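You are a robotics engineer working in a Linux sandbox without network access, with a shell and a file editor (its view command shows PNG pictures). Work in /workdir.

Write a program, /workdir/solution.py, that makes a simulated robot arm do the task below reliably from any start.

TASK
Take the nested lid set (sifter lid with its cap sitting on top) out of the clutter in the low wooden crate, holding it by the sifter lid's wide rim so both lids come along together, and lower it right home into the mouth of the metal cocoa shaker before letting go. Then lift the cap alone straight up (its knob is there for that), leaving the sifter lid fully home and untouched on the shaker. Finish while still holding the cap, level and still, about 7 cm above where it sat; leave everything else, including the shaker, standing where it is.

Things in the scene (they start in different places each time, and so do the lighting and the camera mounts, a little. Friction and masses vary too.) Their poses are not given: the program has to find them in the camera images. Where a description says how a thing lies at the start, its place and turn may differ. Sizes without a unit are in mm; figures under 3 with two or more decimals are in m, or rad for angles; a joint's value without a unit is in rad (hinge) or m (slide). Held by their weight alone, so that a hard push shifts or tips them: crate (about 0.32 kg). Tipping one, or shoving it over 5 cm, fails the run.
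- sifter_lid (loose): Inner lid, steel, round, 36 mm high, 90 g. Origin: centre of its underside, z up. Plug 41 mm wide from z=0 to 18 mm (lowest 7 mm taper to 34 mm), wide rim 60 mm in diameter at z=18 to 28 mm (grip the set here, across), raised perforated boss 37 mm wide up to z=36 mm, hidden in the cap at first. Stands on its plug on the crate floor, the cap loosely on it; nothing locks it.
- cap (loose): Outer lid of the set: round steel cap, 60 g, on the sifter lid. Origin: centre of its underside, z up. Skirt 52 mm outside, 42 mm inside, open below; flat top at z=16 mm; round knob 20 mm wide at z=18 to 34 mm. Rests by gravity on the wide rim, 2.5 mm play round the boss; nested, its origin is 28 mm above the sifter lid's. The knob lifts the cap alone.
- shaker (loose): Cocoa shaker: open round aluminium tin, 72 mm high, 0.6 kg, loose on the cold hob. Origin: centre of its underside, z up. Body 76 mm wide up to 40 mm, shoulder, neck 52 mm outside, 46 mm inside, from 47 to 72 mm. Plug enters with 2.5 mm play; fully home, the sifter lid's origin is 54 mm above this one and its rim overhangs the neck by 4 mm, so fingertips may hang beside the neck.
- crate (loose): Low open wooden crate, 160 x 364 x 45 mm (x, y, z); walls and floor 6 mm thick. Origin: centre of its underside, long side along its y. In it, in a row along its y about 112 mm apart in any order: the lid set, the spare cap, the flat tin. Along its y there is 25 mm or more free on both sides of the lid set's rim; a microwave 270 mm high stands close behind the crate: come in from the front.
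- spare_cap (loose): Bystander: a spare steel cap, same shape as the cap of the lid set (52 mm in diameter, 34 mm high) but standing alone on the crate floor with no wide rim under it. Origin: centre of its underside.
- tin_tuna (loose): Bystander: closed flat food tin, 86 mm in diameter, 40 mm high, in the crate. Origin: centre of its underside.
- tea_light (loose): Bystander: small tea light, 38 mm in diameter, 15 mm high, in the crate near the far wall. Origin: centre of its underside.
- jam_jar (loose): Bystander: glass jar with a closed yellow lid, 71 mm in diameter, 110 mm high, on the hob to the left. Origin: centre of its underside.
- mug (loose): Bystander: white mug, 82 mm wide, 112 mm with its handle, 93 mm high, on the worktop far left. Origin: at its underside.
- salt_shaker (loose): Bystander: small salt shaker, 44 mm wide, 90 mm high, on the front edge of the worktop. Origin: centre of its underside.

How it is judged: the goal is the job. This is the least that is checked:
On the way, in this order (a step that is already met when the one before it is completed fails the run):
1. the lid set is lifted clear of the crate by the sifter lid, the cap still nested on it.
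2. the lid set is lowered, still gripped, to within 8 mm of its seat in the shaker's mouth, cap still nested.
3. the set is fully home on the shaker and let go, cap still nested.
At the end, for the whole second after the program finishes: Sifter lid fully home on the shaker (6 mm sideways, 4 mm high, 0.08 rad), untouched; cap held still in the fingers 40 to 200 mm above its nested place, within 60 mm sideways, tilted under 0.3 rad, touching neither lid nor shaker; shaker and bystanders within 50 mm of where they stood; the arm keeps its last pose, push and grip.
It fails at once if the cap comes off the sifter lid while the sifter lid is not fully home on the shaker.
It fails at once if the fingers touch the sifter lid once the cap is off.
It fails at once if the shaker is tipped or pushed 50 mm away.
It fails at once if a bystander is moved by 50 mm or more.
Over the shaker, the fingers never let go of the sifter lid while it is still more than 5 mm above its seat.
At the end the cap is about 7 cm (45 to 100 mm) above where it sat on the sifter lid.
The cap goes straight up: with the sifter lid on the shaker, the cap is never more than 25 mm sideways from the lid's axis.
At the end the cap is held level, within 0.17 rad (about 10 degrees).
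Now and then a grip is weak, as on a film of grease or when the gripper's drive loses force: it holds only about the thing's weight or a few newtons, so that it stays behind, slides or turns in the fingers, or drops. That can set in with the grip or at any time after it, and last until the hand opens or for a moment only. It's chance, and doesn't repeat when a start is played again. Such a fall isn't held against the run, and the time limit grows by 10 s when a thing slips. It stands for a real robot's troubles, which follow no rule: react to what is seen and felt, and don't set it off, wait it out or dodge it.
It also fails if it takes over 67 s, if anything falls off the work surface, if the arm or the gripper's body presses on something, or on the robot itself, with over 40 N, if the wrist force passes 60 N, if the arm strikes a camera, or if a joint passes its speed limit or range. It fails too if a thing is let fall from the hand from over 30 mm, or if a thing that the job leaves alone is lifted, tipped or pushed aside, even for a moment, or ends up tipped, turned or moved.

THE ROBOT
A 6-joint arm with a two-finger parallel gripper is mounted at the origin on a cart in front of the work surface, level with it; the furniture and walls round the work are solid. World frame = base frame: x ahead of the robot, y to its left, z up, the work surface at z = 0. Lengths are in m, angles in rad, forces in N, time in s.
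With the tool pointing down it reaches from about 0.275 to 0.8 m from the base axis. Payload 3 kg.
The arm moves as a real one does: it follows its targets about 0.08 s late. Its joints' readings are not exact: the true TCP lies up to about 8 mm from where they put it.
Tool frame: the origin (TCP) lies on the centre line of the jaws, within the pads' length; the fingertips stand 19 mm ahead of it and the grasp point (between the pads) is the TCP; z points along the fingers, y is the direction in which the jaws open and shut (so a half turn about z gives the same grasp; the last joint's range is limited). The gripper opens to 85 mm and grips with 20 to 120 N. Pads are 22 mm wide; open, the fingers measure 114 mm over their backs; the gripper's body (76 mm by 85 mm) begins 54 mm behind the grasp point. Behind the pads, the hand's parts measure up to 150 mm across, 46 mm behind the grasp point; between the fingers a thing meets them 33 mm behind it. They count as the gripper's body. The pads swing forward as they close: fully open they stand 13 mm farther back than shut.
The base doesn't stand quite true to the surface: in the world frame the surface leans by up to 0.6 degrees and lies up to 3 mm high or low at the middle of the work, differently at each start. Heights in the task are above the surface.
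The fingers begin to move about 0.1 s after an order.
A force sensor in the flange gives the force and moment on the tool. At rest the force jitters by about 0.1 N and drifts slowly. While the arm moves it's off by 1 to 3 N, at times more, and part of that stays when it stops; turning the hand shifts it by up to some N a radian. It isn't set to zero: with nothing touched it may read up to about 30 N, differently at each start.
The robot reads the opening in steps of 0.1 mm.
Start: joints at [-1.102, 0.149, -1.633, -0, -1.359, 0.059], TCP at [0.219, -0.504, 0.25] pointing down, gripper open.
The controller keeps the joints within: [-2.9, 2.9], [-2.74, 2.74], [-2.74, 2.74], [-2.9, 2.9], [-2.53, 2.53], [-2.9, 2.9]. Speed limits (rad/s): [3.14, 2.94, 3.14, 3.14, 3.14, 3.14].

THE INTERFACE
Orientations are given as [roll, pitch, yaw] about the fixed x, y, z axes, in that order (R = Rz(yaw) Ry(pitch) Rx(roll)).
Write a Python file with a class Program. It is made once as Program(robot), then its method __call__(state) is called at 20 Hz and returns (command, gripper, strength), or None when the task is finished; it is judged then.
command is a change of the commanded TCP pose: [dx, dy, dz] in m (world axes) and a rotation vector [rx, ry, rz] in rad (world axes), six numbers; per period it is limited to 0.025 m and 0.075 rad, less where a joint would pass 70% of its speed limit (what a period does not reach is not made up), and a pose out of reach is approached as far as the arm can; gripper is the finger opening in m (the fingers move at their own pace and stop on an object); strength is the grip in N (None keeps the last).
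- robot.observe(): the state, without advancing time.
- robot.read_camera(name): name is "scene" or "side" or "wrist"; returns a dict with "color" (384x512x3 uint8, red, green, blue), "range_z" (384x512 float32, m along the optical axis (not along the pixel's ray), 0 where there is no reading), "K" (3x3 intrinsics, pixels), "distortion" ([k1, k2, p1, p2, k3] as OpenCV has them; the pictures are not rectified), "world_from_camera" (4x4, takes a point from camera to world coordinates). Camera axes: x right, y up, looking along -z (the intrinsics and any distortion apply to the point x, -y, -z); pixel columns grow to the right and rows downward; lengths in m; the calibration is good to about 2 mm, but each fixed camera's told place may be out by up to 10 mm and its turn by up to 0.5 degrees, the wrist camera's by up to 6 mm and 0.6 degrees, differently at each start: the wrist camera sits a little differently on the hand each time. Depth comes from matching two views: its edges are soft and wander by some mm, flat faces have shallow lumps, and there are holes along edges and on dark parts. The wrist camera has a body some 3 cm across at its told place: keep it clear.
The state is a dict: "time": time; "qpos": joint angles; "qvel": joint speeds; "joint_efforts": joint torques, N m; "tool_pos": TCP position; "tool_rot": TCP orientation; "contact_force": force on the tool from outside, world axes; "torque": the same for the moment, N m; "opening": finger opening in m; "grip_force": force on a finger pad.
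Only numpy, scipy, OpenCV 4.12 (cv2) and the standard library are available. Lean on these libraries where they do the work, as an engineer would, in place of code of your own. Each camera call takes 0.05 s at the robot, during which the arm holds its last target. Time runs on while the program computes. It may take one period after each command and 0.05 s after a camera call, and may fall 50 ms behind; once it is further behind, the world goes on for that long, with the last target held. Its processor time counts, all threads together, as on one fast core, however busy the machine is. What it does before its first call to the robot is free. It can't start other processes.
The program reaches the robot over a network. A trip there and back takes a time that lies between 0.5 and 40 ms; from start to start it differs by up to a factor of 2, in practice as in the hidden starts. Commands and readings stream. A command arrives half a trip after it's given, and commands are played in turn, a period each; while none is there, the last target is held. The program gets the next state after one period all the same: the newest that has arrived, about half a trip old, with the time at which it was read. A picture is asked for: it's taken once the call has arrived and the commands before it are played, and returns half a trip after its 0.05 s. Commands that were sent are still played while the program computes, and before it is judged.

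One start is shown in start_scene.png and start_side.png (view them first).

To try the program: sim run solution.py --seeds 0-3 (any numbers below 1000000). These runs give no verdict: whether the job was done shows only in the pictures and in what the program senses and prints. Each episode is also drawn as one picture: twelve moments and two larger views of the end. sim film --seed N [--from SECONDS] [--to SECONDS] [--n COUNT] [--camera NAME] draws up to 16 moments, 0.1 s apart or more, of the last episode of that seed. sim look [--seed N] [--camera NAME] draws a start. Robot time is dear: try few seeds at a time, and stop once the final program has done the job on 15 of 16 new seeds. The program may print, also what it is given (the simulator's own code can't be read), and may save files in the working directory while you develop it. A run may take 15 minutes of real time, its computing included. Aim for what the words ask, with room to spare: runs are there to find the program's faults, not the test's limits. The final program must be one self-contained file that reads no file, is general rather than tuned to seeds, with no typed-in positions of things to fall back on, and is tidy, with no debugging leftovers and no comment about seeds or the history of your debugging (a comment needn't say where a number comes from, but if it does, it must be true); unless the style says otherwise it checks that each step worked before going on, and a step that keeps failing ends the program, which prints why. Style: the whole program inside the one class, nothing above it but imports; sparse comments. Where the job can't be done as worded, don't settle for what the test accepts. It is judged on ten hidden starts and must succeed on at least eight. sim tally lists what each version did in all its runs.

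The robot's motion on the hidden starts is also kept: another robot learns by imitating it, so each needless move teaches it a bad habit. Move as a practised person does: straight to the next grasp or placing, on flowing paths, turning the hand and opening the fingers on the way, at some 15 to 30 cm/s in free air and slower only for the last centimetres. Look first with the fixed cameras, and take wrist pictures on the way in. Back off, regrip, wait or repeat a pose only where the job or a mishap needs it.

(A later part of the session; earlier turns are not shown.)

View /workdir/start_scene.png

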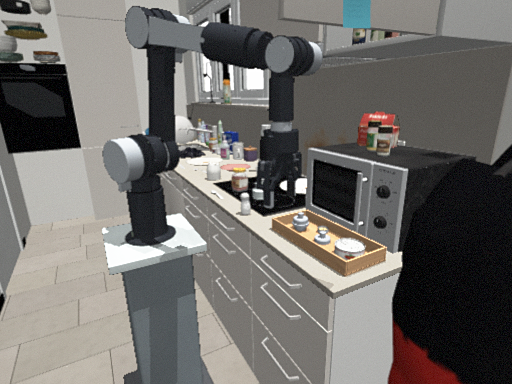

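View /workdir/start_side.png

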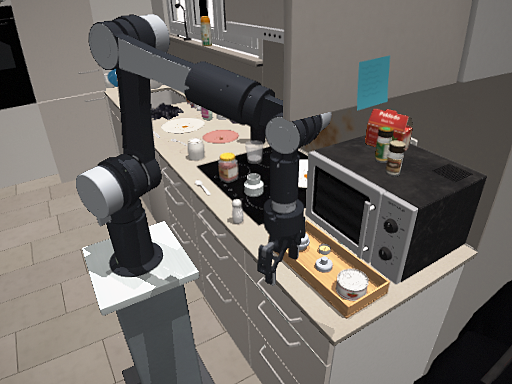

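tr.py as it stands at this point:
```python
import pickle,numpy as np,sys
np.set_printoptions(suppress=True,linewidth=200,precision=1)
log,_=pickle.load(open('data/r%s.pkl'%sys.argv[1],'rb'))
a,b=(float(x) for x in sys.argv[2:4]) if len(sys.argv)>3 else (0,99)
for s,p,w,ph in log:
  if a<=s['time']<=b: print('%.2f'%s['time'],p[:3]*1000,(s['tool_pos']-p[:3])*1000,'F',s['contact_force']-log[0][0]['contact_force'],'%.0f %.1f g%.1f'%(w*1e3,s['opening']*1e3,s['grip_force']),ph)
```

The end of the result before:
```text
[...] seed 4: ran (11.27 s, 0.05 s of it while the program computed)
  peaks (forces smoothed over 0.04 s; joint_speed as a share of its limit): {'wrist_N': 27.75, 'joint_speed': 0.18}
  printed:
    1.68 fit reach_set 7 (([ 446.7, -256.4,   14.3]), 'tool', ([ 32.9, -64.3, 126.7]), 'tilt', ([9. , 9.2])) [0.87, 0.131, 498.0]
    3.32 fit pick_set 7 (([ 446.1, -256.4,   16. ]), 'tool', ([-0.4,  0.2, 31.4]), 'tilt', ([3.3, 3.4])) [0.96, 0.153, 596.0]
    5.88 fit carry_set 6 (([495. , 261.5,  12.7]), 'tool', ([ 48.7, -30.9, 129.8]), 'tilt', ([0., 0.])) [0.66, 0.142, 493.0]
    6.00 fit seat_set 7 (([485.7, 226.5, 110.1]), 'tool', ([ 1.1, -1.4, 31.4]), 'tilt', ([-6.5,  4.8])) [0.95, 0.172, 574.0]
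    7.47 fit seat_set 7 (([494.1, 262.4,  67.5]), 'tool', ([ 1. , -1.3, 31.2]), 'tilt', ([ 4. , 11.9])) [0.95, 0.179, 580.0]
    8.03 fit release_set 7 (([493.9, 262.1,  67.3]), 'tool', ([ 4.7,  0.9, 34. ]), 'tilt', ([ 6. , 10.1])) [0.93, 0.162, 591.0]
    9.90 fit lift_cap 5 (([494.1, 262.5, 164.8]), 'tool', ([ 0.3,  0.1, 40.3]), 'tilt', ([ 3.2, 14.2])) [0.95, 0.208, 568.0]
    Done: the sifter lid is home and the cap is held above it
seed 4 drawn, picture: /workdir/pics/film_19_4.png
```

```bash
cd /workdir; python3 tr.py 0; cat > pv.py <<'E'
import pickle,numpy as np,sys,cv2
t=[]
for s in sys.argv[1:]:
  _,pics=pickle.load(open('data/r%s.pkl'%s,'rb'))
  for n,v,st,ph in pics[3:]:
    if n!='wrist':continue
    im=v['color'][...,::-1].copy();cv2.putText(im,s+' '+ph+' %.2f'%st['time'],(5,20),0,0.7,(0,0,255),2);t.append(im)
while len(t)%4:t.append(t[0]*0)
cv2.imwrite('a.png',cv2.resize(np.vstack([np.hstack(t[i:i+4]) for i in range(0,len(t),4)]),None,fx=.75,fy=.75,interpolation=cv2.INTER_AREA))
E
python3 pv.py 0 4
```

View /workdir/pics/film_20_0.png

View /workdir/a.png

```text
0.00 [ 219.2 -504.2  249.7] [-0.2 -0.   0.1] F [0. 0. 0.] 72 85.4 g0.0 reach_set
0.23 [ 219.9 -504.   249.2] [-0.9 -0.3  0.5] F [ 0.3  0.  -0.2] 72 85.4 g0.0 reach_set
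0.28 [ 221.7 -503.4  248.1] [-2.7 -0.8  1.6] F [0.  0.1 0.1] 72 85.4 g0.0 reach_set
0.33 [ 225.1 -502.4  246. ] [-6.1 -1.9  3.8] F [-0.1  0.1 -0. ] 72 80.9 g0.0 reach_set
0.38 [ 230.4 -500.7  242.7] [-11.2  -3.5   7. ] F [-1.3  0.1  0.5] 72 74.3 g0.0 reach_set
0.42 [ 237.5 -498.5  238.3] [-16.5  -5.7  11.4] F [-1.8 -0.3  0.8] 72 72.1 g0.0 reach_set
0.47 [ 246.2 -495.7  232.9] [-21.1  -8.2  15.7] F [-0.8 -0.6 -0.2] 72 72.0 g0.0 reach_set
0.53 [ 256.  -492.7  226.8] [-24.9  -9.9  19.1] F [-1.6 -0.2 -0.6] 72 72.0 g0.0 reach_set
0.57 [ 266.4 -489.4  220.4] [-27.7 -10.8  21.3] F [-2.5  1.  -1. ] 72 72.0 g0.0 reach_set
0.62 [ 276.9 -486.1  213.8] [-29.4 -11.2  22.3] F [-2.5  0.3 -0.2] 72 72.0 g0.0 reach_set
0.68 [ 287.4 -482.8  207.3] [-30.1 -11.4  22.6] F [-3.3  0.6  0.3] 72 72.0 g0.0 reach_set
0.72 [ 298.  -479.5  200.7] [-30.3 -11.6  22.6] F [-2.6 -1.  -0.2] 72 72.0 g0.0 reach_set
0.78 [ 308.5 -476.2  194.2] [-30.5 -11.7  22.5] F [-3.5  0.4  0.6] 72 72.0 g0.0 reach_set
0.82 [ 319.  -472.9  187.7] [-30.6 -11.9  22.6] F [-3.4 -0.5  0.1] 72 72.0 g0.0 reach_set
0.88 [ 329.5 -469.6  181.1] [-30.4 -11.9  22.5] F [-2.8  0.  -0.7] 72 72.0 g0.0 reach_set
0.93 [ 340.  -466.4  174.6] [-30.2 -11.9  22.5] F [-2.8 -0.4 -1.3] 72 72.0 g0.0 reach_set
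0.97 [ 350.5 -463.1  168.1] [-30.  -11.9  22.6] F [-4.2 -0.5 -0.5] 72 72.0 g0.0 reach_set
1.02 [ 361.1 -459.8  161.5] [-30.  -12.   22.6] F [-1.2  0.5 -0.1] 72 72.0 g0.0 reach_set
1.07 [ 371.6 -456.5  155. ] [-30.1 -11.8  22.3] F [-3.8  0.5  0.1] 72 72.0 g0.0 reach_set
1.12 [ 382.1 -453.2  148.5] [-30.6 -11.2  21.4] F [-3.7  0.   0.1] 72 72.0 g0.0 reach_set
1.18 [ 392.6 -449.9  141.9] [-31.4 -10.2  20.1] F [-3.7 -1.5 -0. ] 72 72.0 g0.0 reach_set
1.23 [ 403.1 -446.6  135.4] [-32.3  -9.2  18.7] F [-4.1 -0.7 -0.5] 72 72.0 g0.0 reach_set
1.27 [ 413.5 -443.5  129. ] [-32.6  -8.5  17.9] F [-5.2 -0.9 -0.3] 72 72.0 g0.0 pick_set
1.39 [ 423.2 -440.9  122.9] [-23.9  -5.   11.6] F [-4.7 -0.4 -1.5] 72 72.0 g0.0 pick_set
1.44 [ 431.7 -439.2  117.4] [-27.9  -5.3  14.5] F [-6.2 -2.3  0.1] 72 72.0 g0.0 pick_set
1.49 [ 438.6 -438.3  112.5] [-26.7  -4.4  15.5] F [-5.2 -0.9  0.3] 72 72.0 g0.0 pick_set
1.54 [ 443.6 -438.2  108.2] [-22.2  -2.8  14.8] F [-5.2 -0.7 -0.4] 72 72.0 g0.0 pick_set
1.59 [ 446.7 -438.5  104.1] [-16.8  -0.9  13.3] F [-5.  -0.6  0.1] 72 72.0 g0.0 pick_set
1.64 [ 448.3 -439.    99.8] [-11.9   0.6  12.3] F [-3.9 -1.6  0.8] 72 72.0 g0.0 pick_set
1.69 [ 448.9 -439.3   95.2] [-8.   1.1 12.1] F [-5.1 -2.1 -1. ] 72 72.0 g0.0 pick_set
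1.74 [ 449.  -439.4   89.9] [-5.2  0.9 13. ] F [-4.4 -1.6 -0.2] 72 72.0 g0.0 pick_set
1.79 [ 449.  -439.4   84.1] [-3.5  0.4 14.4] F [-5.6 -1.6 -0.4] 72 72.0 g0.0 pick_set
1.84 [ 449.  -439.4   77.9] [-2.3 -0.2 16.1] F [-5.6 -1.8 -0.6] 72 72.0 g0.0 pick_set
1.89 [ 449.  -439.4   71.7] [-1.  -1.1 18. ] F [-4.7 -1.6 -0.1] 72 72.0 g0.0 pick_set
1.94 [ 449.  -439.4   65.6] [ 0.3 -2.2 19.6] F [-4.6 -1.7 -0.3] 72 72.0 g0.0 pick_set
1.99 [ 449.  -439.4   59.8] [ 1.5 -3.2 20.4] F [-4.9 -1.8  0.1] 72 72.0 g0.0 pick_set
2.04 [ 449.  -439.4   54.6] [ 1.8 -3.4 19.3] F [-4.5 -2.  -0.4] 72 72.0 g0.0 pick_set
2.09 [ 449.  -439.4   50.4] [ 1.4 -2.9 16.6] F [-5.2 -1.9 -0.7] 72 72.0 g0.0 pick_set
2.14 [ 449.  -439.4   47.2] [ 0.7 -2.2 13. ] F [-5.6 -1.3 -0.7] 72 72.0 g0.0 pick_set
2.19 [ 449.  -439.4   45.2] [ 0.2 -1.5  9.2] F [-5.9 -2.2 -0.8] 72 72.0 g0.0 pick_set
2.24 [ 449.  -439.4   44.2] [ 0.1 -0.8  5.6] F [-5.4 -2.2 -0.5] 72 72.0 g0.0 pick_set
2.29 [ 449.  -439.4   43.7] [ 0.1 -0.4  2.9] F [-5.5 -1.3 -0.7] 72 72.0 g0.0 pick_set
2.34 [ 449.  -439.4   43.7] [ 0.1 -0.2  1.2] F [-5.  -1.7 -1. ] 0 72.0 g0.0 pick_set
2.39 [ 449.  -439.4   43.7] [ 0.2 -0.1  0.5] F [-5.4 -2.2 -1.3] 0 72.0 g0.0 pick_set/grip
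2.57 [ 449.  -439.4   43.8] [ 0.6 -0.4  0.7] F [-3.5 -4.7 12.1] 0 58.2 g41.7 pick_set
2.62 [ 449.  -439.4   44.2] [ 0.6 -0.4  0.2] F [-6.7 -0.8 23.7] 0 58.2 g42.6 pick_set
2.67 [ 449.  -439.4   45.2] [ 0.6 -0.4 -0.8] F [-6.7 -0.7 23.9] 0 58.2 g42.6 pick_set
2.72 [ 449.  -439.4   46.9] [ 0.6 -0.4 -2.5] F [-6.7 -0.5 23.9] 0 58.2 g42.6 pick_set
2.77 [ 449.  -439.4   49.1] [ 0.6 -0.4 -4.7] F [-6.6 -0.5 23.8] 0 58.2 g42.6 pick_set
2.82 [ 449.  -439.4   51.7] [ 0.6 -0.4 -7.3] F [-6.4 -0.9 23.7] 0 58.2 g42.6 pick_set
2.87 [ 449.  -439.4   54.2] [ 0.6 -0.4 -9.7] F [-5.6 -2.8  4.9] 0 58.2 g41.3 pick_set
2.92 [ 449.  -439.4   56.6] [  0.2  -0.  -11.6] F [-4.4 -2.1 -2.2] 0 58.1 g43.0 carry_set
3.02 [ 449.  -439.4   59.2] [ -1.2   1.5 -10.7] F [-5.2 -2.3 -2.1] 0 58.1 g43.0 carry_set
3.08 [ 449.  -439.4   62.3] [ -1.2   1.6 -11.9] F [-4.6 -1.7 -2.6] 0 58.1 g43.0 carry_set
3.12 [ 449.  -439.4   66.6] [ -1.4   1.9 -13.7] F [-5.  -2.1 -3.2] 0 58.1 g43.0 carry_set
3.17 [ 449.  -439.4   72.5] [ -1.8   2.3 -16.7] F [-5.4 -2.2 -3. ] 0 58.1 g43.0 carry_set
3.23 [ 449.  -439.4   80.1] [ -2.1   2.8 -20.6] F [-5.5 -2.6 -2.5] 0 58.1 g43.0 carry_set
3.27 [ 449.  -439.4   88.9] [ -1.9   2.7 -24.1] F [-5.5 -1.7 -2.8] 0 58.1 g43.0 carry_set
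3.33 [ 449.  -439.4   98.5] [ -1.3   2.4 -26.5] F [-4.7 -2.8 -3.5] 0 58.1 g43.0 carry_set
3.38 [ 449.1 -439.2  108. ] [ -0.7   1.9 -27.2] F [-5.8 -2.5 -3.4] 0 58.1 g43.0 carry_set
3.42 [ 449.1 -438.3  116.8] [ -0.1   0.7 -26.1] F [-5.7 -2.3 -2.3] 0 58.1 g43.0 carry_set
3.48 [ 449.4 -436.1  124.4] [  0.1  -1.6 -23.4] F [-5.2 -1.9 -2.7] 0 58.1 g43.0 carry_set
3.52 [ 449.8 -431.9  130.2] [ -0.1  -5.7 -19.4] F [-4.9 -2.4 -2.8] 0 58.1 g43.0 carry_set
3.58 [ 450.4 -425.4  134.1] [ -0.6 -11.3 -14.4] F [-5.3 -2.9 -2.2] 0 58.1 g43.0 carry_set
3.62 [ 451.3 -416.6  136.2] [ -1.3 -18.   -9. ] F [-6.7 -2.8 -4.1] 0 58.1 g43.0 carry_set
3.67 [ 452.4 -405.9  137.1] [ -0.6 -25.8  -2.4] F [-6.3 -3.5 -1.5] 0 58.1 g43.0 carry_set
3.73 [ 453.8 -393.8  137.3] [  0.1 -32.1   2.5] F [-6.1 -4.1 -0.9] 0 58.1 g43.0 carry_set
3.77 [ 455.2 -381.1  137.3] [ -0.4 -35.5   4.3] F [-5.  -4.4 -0.9] 0 58.1 g43.0 carry_set
3.83 [ 456.7 -368.2  137.3] [ -1.7 -36.4   4.3] F [-4.7 -3.3 -1.8] 0 58.1 g43.0 carry_set
3.88 [ 458.3 -355.3  137.3] [ -3.2 -35.9   3.8] F [-4.8 -2.4 -1.9] 0 58.1 g43.0 carry_set
3.92 [ 460.  -342.4  137.3] [ -4.2 -35.3   3.3] F [-6.7 -2.3 -2.7] 0 58.1 g43.0 carry_set
3.98 [ 461.7 -329.5  137.3] [ -4.4 -35.2   3.2] F [-6.  -3.1 -2.3] 0 58.1 g43.0 carry_set
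4.03 [ 463.4 -316.7  137.3] [ -4.4 -35.2   3.3] F [-6.2 -2.1 -2. ] 0 58.1 g43.0 carry_set
4.08 [ 465.3 -303.8  137.3] [ -4.5 -35.2   3.5] F [-5.3 -3.7 -1.3] 0 58.1 g43.0 carry_set
4.12 [ 467.1 -291.   137.3] [ -4.7 -35.2   3.6] F [-5.8 -4.7 -2.4] 0 58.1 g43.0 carry_set
4.17 [ 469.1 -278.2  137.3] [ -4.8 -35.2   3.6] F [-6.  -4.4 -1.9] 0 58.1 g43.0 carry_set
4.22 [ 471.1 -265.3  137.3] [ -5.  -35.2   3.7] F [-5.6 -4.7 -1.6] 0 58.1 g43.0 carry_set
4.28 [ 473.1 -252.5  137.3] [ -5.1 -35.2   3.7] F [-5.8 -3.6 -1.3] 0 58.1 g43.0 carry_set
4.33 [ 475.2 -239.8  137.3] [ -5.3 -35.2   3.7] F [-7.1 -3.6 -2.1] 0 58.1 g43.0 carry_set
4.38 [ 477.4 -227.   137.3] [ -5.4 -35.2   3.7] F [-6.9 -2.6 -1.8] 0 58.1 g43.0 carry_set
4.42 [ 479.6 -214.2  137.3] [ -5.5 -35.1   3.8] F [-6.9 -3.8 -2.2] 0 58.1 g43.0 carry_set
4.47 [ 481.9 -201.5  137.3] [ -5.7 -35.1   3.8] F [-5.8 -2.9 -3. ] 0 58.1 g43.0 carry_set
4.53 [ 484.2 -188.7  137.3] [ -5.8 -35.1   3.8] F [-5.8 -3.2 -2.4] 0 58.1 g43.0 carry_set
4.58 [ 486.6 -176.   137.3] [ -5.9 -35.    3.9] F [-6.3 -3.9 -2.8] 0 58.1 g43.0 carry_set
4.62 [ 489.1 -163.3  137.3] [ -6.  -34.9   3.9] F [-5.5 -5.1 -2.2] 0 58.1 g43.0 carry_set
4.67 [ 491.6 -150.6  137.3] [ -6.2 -34.8   3.9] F [-6.3 -5.3 -2.1] 0 58.1 g43.0 carry_set
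4.72 [ 494.2 -137.9  137.3] [ -6.3 -34.7   3.9] F [-6.3 -4.5 -2.3] 0 58.1 g43.0 carry_set
4.78 [ 496.8 -125.2  137.3] [ -6.4 -34.6   4. ] F [-7.1 -5.7 -1.8] 0 58.1 g43.0 carry_set
4.83 [ 499.5 -112.6  137.3] [ -6.5 -34.5   4. ] F [-6.2 -4.7 -3. ] 0 58.1 g43.0 carry_set
4.88 [502.2 -99.9 137.3] [ -6.7 -34.4   4. ] F [-6.4 -5.4 -2.3] 0 58.1 g43.0 carry_set
4.92 [505.  -87.3 137.3] [ -6.8 -34.3   4.1] F [-6.2 -4.6 -1.7] 0 58.1 g43.0 carry_set
4.97 [507.9 -74.7 137.3] [ -6.9 -34.2   4.1] F [-6.3 -5.8 -2.4] 0 58.1 g43.0 carry_set
5.03 [510.8 -62.1 137.3] [ -7.1 -34.    4.1] F [-5.9 -5.5 -2.3] 0 58.1 g43.0 carry_set
5.08 [513.8 -49.5 137.3] [ -7.8 -33.8   4.1] F [-6.4 -6.3 -3.2] 0 58.1 g43.0 carry_set
5.12 [516.8 -36.9 137.3] [ -8.8 -33.6   4.1] F [-7.8 -5.7 -3. ] 0 58.1 g43.0 carry_set
5.17 [519.9 -24.3 137.3] [-10.3 -33.4   4.1] F [-7.3 -7.2 -2.9] 0 58.1 g43.0 carry_set
5.22 [523.  -11.7 137.3] [-11.2 -33.3   4.2] F [-5.6 -6.6 -2.2] 0 58.1 g43.0 carry_set
5.28 [526.3   0.8 137.3] [-11.4 -33.2   4.5] F [-6.7 -6.6 -2.6] 0 58.1 g43.0 carry_set
5.33 [529.5  13.4 137.3] [-11.4 -33.2   4.8] F [-6.9 -5.7 -3.3] 0 58.1 g43.0 carry_set
5.38 [532.8  25.9 137.3] [-11.3 -33.3   5. ] F [-6.5 -5.5 -2. ] 0 58.1 g43.0 carry_set
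5.42 [536.2  38.4 137.3] [-11.2 -33.5   5.1] F [-6.8 -6.1 -2.6] 0 58.1 g43.0 carry_set
5.47 [539.7  50.9 137.3] [-11.1 -33.6   5.1] F [-6.6 -6.3 -2. ] 0 58.1 g43.0 carry_set
5.53 [543.2  63.4 137.3] [-10.9 -33.5   5.2] F [-6.6 -6.8 -1. ] 0 58.1 g43.0 carry_set
5.58 [546.7  75.8 137.3] [-10.7 -33.5   5.3] F [-6.8 -6.3 -1.5] 0 58.1 g43.0 carry_set
5.62 [550.3  88.3 137.3] [-10.4 -33.4   5.4] F [-6.8 -6.1 -2.4] 0 58.1 g43.0 carry_set
5.67 [554.  100.8 137.3] [-10.1 -33.3   5.5] F [-5.6 -6.6 -1.4] 0 58.1 g43.0 carry_set
5.72 [557.7 113.2 137.3] [-10.3 -33.3   5.6] F [-5.3 -7.7 -0.9] 0 58.1 g43.0 carry_set
5.78 [561.5 125.6 137.3] [-10.6 -33.2   5.7] F [-6.2 -7.8 -1.9] 0 58.1 g43.0 carry_set
5.83 [565.3 138.  137.3] [-10.8 -33.2   5.8] F [-5.8 -7.8 -1.9] 0 58.1 g43.0 carry_set
5.88 [569.2 150.4 137.3] [-10.9 -33.2   5.9] F [-5.8 -8.  -1.7] 0 58.1 g43.0 carry_set
5.92 [573.2 162.8 137.3] [-11.1 -33.2   6. ] F [-5.3 -7.  -0.8] 0 58.1 g43.0 carry_set
5.97 [577.2 175.  137.3] [-11.1 -33.    6.1] F [-5.7 -7.7 -1.3] 0 58.1 g43.0 carry_set
6.03 [581.  186.5 137.3] [-11.  -32.1   6.2] F [-6.2 -6.7 -1.2] 0 58.1 g43.0 carry_set
6.08 [584.4 196.6 137.5] [-10.5 -29.9   6.1] F [-6.2 -6.4 -1.9] 0 58.1 g43.0 seat_set
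6.18 [587.2 204.3 138.6] [ -6.3 -17.    4.6] F [-5.6 -6.8 -1.4] 0 58.1 g43.0 seat_set
6.23 [589.3 209.1 140.5] [ -7.1 -16.9   1.8] F [-7.  -9.  -2.2] 0 58.1 g43.0 seat_set/lower
6.34 [590.5 211.1 142.7] [-4.  -6.8 -0.6] F [-5.6 -7.  -2. ] 0 58.1 g43.0 seat_set/lower
6.39 [591.1 211.1 144.2] [-3.2 -4.  -1.9] F [-5.8 -8.2 -2.6] 0 58.1 g43.0 seat_set/lower
6.44 [591.2 210.3 143.8] [-2.2 -0.7 -0.6] F [-6.2 -7.1 -2.9] 0 58.1 g43.0 seat_set/lower
6.49 [591.1 209.6 141.3] [-1.1  1.4  3.4] F [-6.2 -7.1 -2.4] 0 58.1 g43.0 seat_set/lower
6.54 [591.1 209.4 137.3] [-0.2  1.9  8.4] F [-5.9 -8.  -1.6] 0 58.1 g43.0 seat_set/lower
6.59 [591.1 209.4 132.6] [-0.2  1.9 12.6] F [-6.  -7.7 -2.4] 0 58.1 g43.0 seat_set/lower
6.64 [591.1 209.4 127.8] [-0.2  1.9 16.1] F [-6.3 -8.  -1.5] 0 58.1 g43.0 seat_set/lower
6.69 [591.1 209.4 123.4] [ 1.   2.3 17.9] F [-4.7 -7.3 -0.8] 0 58.1 g43.0 seat_set/lower
6.74 [591.1 209.4 119.5] [ 1.9  2.5 17. ] F [-5.8 -7.4 -0.9] 0 58.1 g43.0 seat_set/lower
6.79 [591.1 209.4 116.4] [ 1.7  2.3 14.1] F [-5.7 -7.7 -1.9] 0 58.1 g43.0 seat_set/lower
6.84 [591.1 209.4 114. ] [ 0.8  1.9 10.6] F [-5.4 -7.7 -2.1] 0 58.1 g43.0 seat_set/lower
6.89 [591.1 209.4 112.2] [-0.1  1.5  7.6] F [-5.7 -7.8 -1. ] 0 58.1 g43.0 seat_set/lower
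6.94 [591.1 209.4 110.6] [-0.5  1.3  5.6] F [-5.9 -7.5 -1.9] 0 58.1 g43.0 seat_set/lower
6.99 [591.1 209.4 108.9] [-0.5  1.2  4.8] F [-5.6 -7.5 -2.1] 0 58.1 g43.0 seat_set/lower
7.04 [591.1 209.4 107.3] [-0.4  1.2  4.7] F [-5.8 -7.7 -1.7] 0 58.1 g43.0 seat_set/lower
7.09 [591.1 209.4 105.8] [-0.2  1.2  4.8] F [-6.2 -7.1 -1.5] 0 58.1 g43.0 seat_set/lower
7.14 [591.1 209.4 104.5] [-0.1  1.2  4.8] F [-5.8 -7.1 -1. ] 0 58.1 g43.0 seat_set/lower
7.19 [591.1 209.4 103.5] [0.  0.9 4.3] F [-5.4 -7.2 -1.4] 0 58.1 g43.0 seat_set/lower
7.24 [591.1 209.4 102.9] [0.1 0.5 3.5] F [-5.1 -7.1 -2.4] 0 58.1 g43.0 seat_set/lower
7.29 [591.1 209.4 102.5] [ 0.2 -0.   2.6] F [-5.9 -7.5 -2.2] 0 58.1 g43.0 seat_set/lower
7.34 [591.1 209.4 102.2] [ 0.2 -0.4  1.8] F [-5.4 -8.  -2.1] 0 58.1 g43.0 seat_set/lower
7.39 [591.1 209.4 102. ] [ 0.2 -0.6  1.3] F [-5.7 -7.6 -1.6] 0 58.1 g43.0 seat_set/lower
7.44 [591.1 209.4 101.7] [ 0.3 -0.8  1.2] F [-5.8 -7.6 -2.1] 0 58.1 g43.0 seat_set/lower
7.49 [591.1 209.4 101.3] [ 0.3 -0.8  1.4] F [-5.4 -7.7 -1.7] 0 58.1 g43.0 seat_set/lower
7.54 [591.1 209.4 100.9] [ 0.3 -0.6  1.6] F [-5.2 -6.9 -1.7] 0 58.1 g43.0 seat_set/lower
7.59 [591.1 209.4 100.5] [ 0.3 -0.4  1.7] F [-5.3 -7.3 -1.9] 0 58.1 g43.0 seat_set/lower
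7.64 [591.1 209.4 100.2] [ 0.3 -0.4  1.8] F [-5.2 -7.2 -1.9] 0 58.1 g43.0 seat_set/lower
7.69 [591.1 209.4  99.9] [ 0.3 -0.4  1.6] F [-5.1 -7.  -1.8] 0 58.1 g43.0 seat_set/lower
7.74 [591.4 209.  101.3] [0. 0. 0.] F [-6.4 -7.5  5. ] 0 58.1 g43.7 seat_set/lower
7.79 [591.4 209.  101.3] [ 0.1  0.  -0. ] F [-6.6 -7.5  6.5] 72 58.1 g43.8 release_set
7.91 [591.4 209.  101.3] [ 0.1  0.  -0. ] F [-6.7 -7.7  6.6] 72 58.1 g43.8 release_set
7.96 [591.4 209.  101.3] [ 0.1  0.  -0. ] F [-6.7 -7.7  6.8] 72 58.1 g43.8 release_set
8.01 [591.4 209.  101.3] [ 0.1  0.  -0.1] F [-5.2 -7.3  0.1] 72 62.7 g0.0 release_set
8.06 [591.4 209.  101.5] [ 0.1 -0.  -0.3] F [-5.  -7.2 -0.7] 72 69.7 g0.0 release_set
8.11 [591.4 209.  102.5] [ 0.  -0.  -1.3] F [-5.1 -7.3 -0.6] 72 72.0 g0.0 release_set
8.16 [591.4 209.  104.7] [ 0.   0.  -3.6] F [-5.3 -7.3 -0.5] 72 72.0 g0.0 release_set
8.21 [591.4 209.  108.5] [ 0.   0.  -7.3] F [-5.4 -7.2 -0.2] 72 72.0 g0.0 release_set
8.26 [591.4 209.  113.5] [ -0.1  -0.  -12.4] F [-4.5 -7.1 -0.2] 72 72.0 g0.0 release_set
8.31 [591.4 209.  119.3] [ -1.3  -0.7 -18.2] F [-5.7 -7.6 -0.9] 72 72.0 g0.0 release_set
8.36 [591.4 209.  125. ] [ -3.3  -1.7 -22.4] F [-6.  -8.7 -2. ] 72 72.0 g0.0 lift_cap
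8.47 [591.3 208.9 129.8] [ -2.7  -1.4 -15.6] F [-6.  -7.9 -0.3] 72 72.0 g0.0 lift_cap
8.53 [591.2 208.8 133.2] [ -1.2  -0.7 -14.5] F [-5.9 -7.  -1.7] 72 72.0 g0.0 lift_cap
8.57 [591.1 208.6 135.1] [ -0.8  -0.3 -11.2] F [-5.6 -7.9 -1.8] 72 72.0 g0.0 lift_cap
8.62 [591.1 208.5 135.8] [-0.7 -0.1 -6.7] F [-5.9 -8.7 -1.2] 0 72.0 g0.0 lift_cap/grip
8.68 [591.1 208.5 136. ] [-0.4  0.1 -2.6] F [-5.6 -8.  -0.8] 0 72.0 g0.0 lift_cap/grip
8.72 [591.1 208.5 136. ] [0.  0.3 0. ] F [-5.1 -7.5 -0. ] 0 72.0 g0.0 lift_cap/grip
8.78 [591.1 208.5 136. ] [0.2 0.3 1. ] F [-4.8 -7.5 -1. ] 0 67.4 g0.0 lift_cap/grip
8.82 [591.1 208.5 136. ] [0.1 0.3 1. ] F [-5.7 -7.5 -1.4] 0 60.3 g0.0 lift_cap/grip
8.88 [591.1 208.5 136. ] [0.1 0.3 1. ] F [-5.7 -7.6 -1.4] 0 52.9 g0.0 lift_cap/grip
8.93 [591.1 208.5 136. ] [0.  0.3 1. ] F [-5.6 -7.5 -0.9] 0 45.3 g0.0 lift_cap/grip
8.97 [591.1 208.5 136. ] [0.  0.3 1. ] F [-5.5 -7.8 -1.2] 0 37.6 g0.0 lift_cap/grip
9.03 [591.1 208.5 136. ] [0.  0.3 1. ] F [-5.6 -7.5 -1. ] 0 30.0 g0.0 lift_cap/grip
9.07 [591.1 208.5 136. ] [0.  0.3 1. ] F [-5.6 -7.5 -1. ] 0 22.5 g0.0 lift_cap/grip
9.12 [591.1 208.5 136.1] [0.1 0.3 1. ] F [-5.8 -7.9  7.4] 0 18.0 g39.8 lift_cap
9.18 [591.1 208.5 136.6] [0.1 0.3 0.6] F [-6.3 -8.2  2.9] 0 18.0 g39.4 lift_cap
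9.22 [591.1 208.5 137.8] [ 0.1  0.3 -0.6] F [-6.3 -8.3  2.8] 0 18.0 g39.4 lift_cap
9.28 [591.1 208.5 140. ] [ 0.1  0.3 -2.9] F [-5.  -7.5  2.8] 0 18.0 g39.4 lift_cap
9.32 [591.1 208.5 143.5] [-0.2  0.2 -6.3] F [-5.2 -7.3 -0.9] 0 18.0 g39.1 lift_cap
9.38 [591.1 208.5 148.3] [ -0.8   0.1 -10.7] F [-5.4 -7.4 -2.3] 0 18.0 g39.0 lift_cap
9.43 [591.1 208.5 154.1] [ -1.3  -0.1 -14.7] F [-6.  -7.6 -2. ] 0 18.0 g39.0 lift_cap
9.47 [591.1 208.5 160.6] [ -1.3  -0.1 -17.5] F [-5.4 -7.9 -2.1] 0 18.0 g39.0 lift_cap
9.53 [591.1 208.5 167.5] [ -1.   -0.3 -19. ] F [-5.6 -7.4 -2.4] 0 18.0 g39.0 lift_cap
9.57 [591.1 208.5 174.5] [ -0.6  -0.3 -19.2] F [-5.5 -7.5 -2. ] 0 18.0 g39.0 lift_cap
9.62 [591.1 208.5 181.4] [ -0.3  -0.2 -18.6] F [-4.4 -7.3 -1.1] 0 18.0 g39.0 lift_cap
9.68 [591.1 208.5 187.9] [ -0.   -0.1 -17.5] F [-5.2 -8.4 -0.8] 0 18.0 g39.0 lift_cap
9.72 [591.1 208.5 193.7] [  0.2  -0.1 -15.7] F [-5.8 -7.7 -2.1] 0 18.0 g39.0 lift_cap
9.78 [591.1 208.5 198.4] [  0.3  -0.1 -13.4] F [-5.7 -7.6 -1.4] 0 18.0 g39.0 lift_cap
9.82 [591.1 208.5 201.9] [  0.4  -0.1 -10.4] F [-5.2 -7.5 -1.4] 0 18.0 g39.0 lift_cap
9.88 [591.1 208.5 204.2] [ 0.4 -0.1 -7.1] F [-6.1 -7.5 -1. ] 0 18.0 g39.0 lift_cap
9.93 [591.1 208.5 205.4] [ 0.5 -0.1 -3.9] F [-5.5 -7.4 -1.1] 0 18.0 g39.0 lift_cap
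9.97 [591.1 208.5 205.9] [ 0.5 -0.1 -1.4] F [-6.5 -7.7 -1.1] 0 18.0 g39.0 lift_cap
10.03 [591.1 208.5 206. ] [ 0.4 -0.1  0.2] F [-6.2 -7.1 -2.1] 0 18.0 g39.0 lift_cap
10.07 [591.1 208.5 206. ] [ 0.3 -0.2  0.9] F [-6.  -7.2 -1.3] 0 18.0 g39.0 lift_cap
10.12 [591.1 208.5 206. ] [ 0.2 -0.2  0.9] F [-5.7 -6.9 -1.8] 0 18.0 g39.0 lift_cap
10.18 [591.1 208.5 206. ] [ 0.2 -0.2  0.9] F [-5.5 -7.2 -1.6] 0 18.0 g39.0 lift_cap
10.22 [591.1 208.5 206. ] [ 0.2 -0.2  0.9] F [-5.7 -7.  -1.4] 0 18.0 g39.0
```

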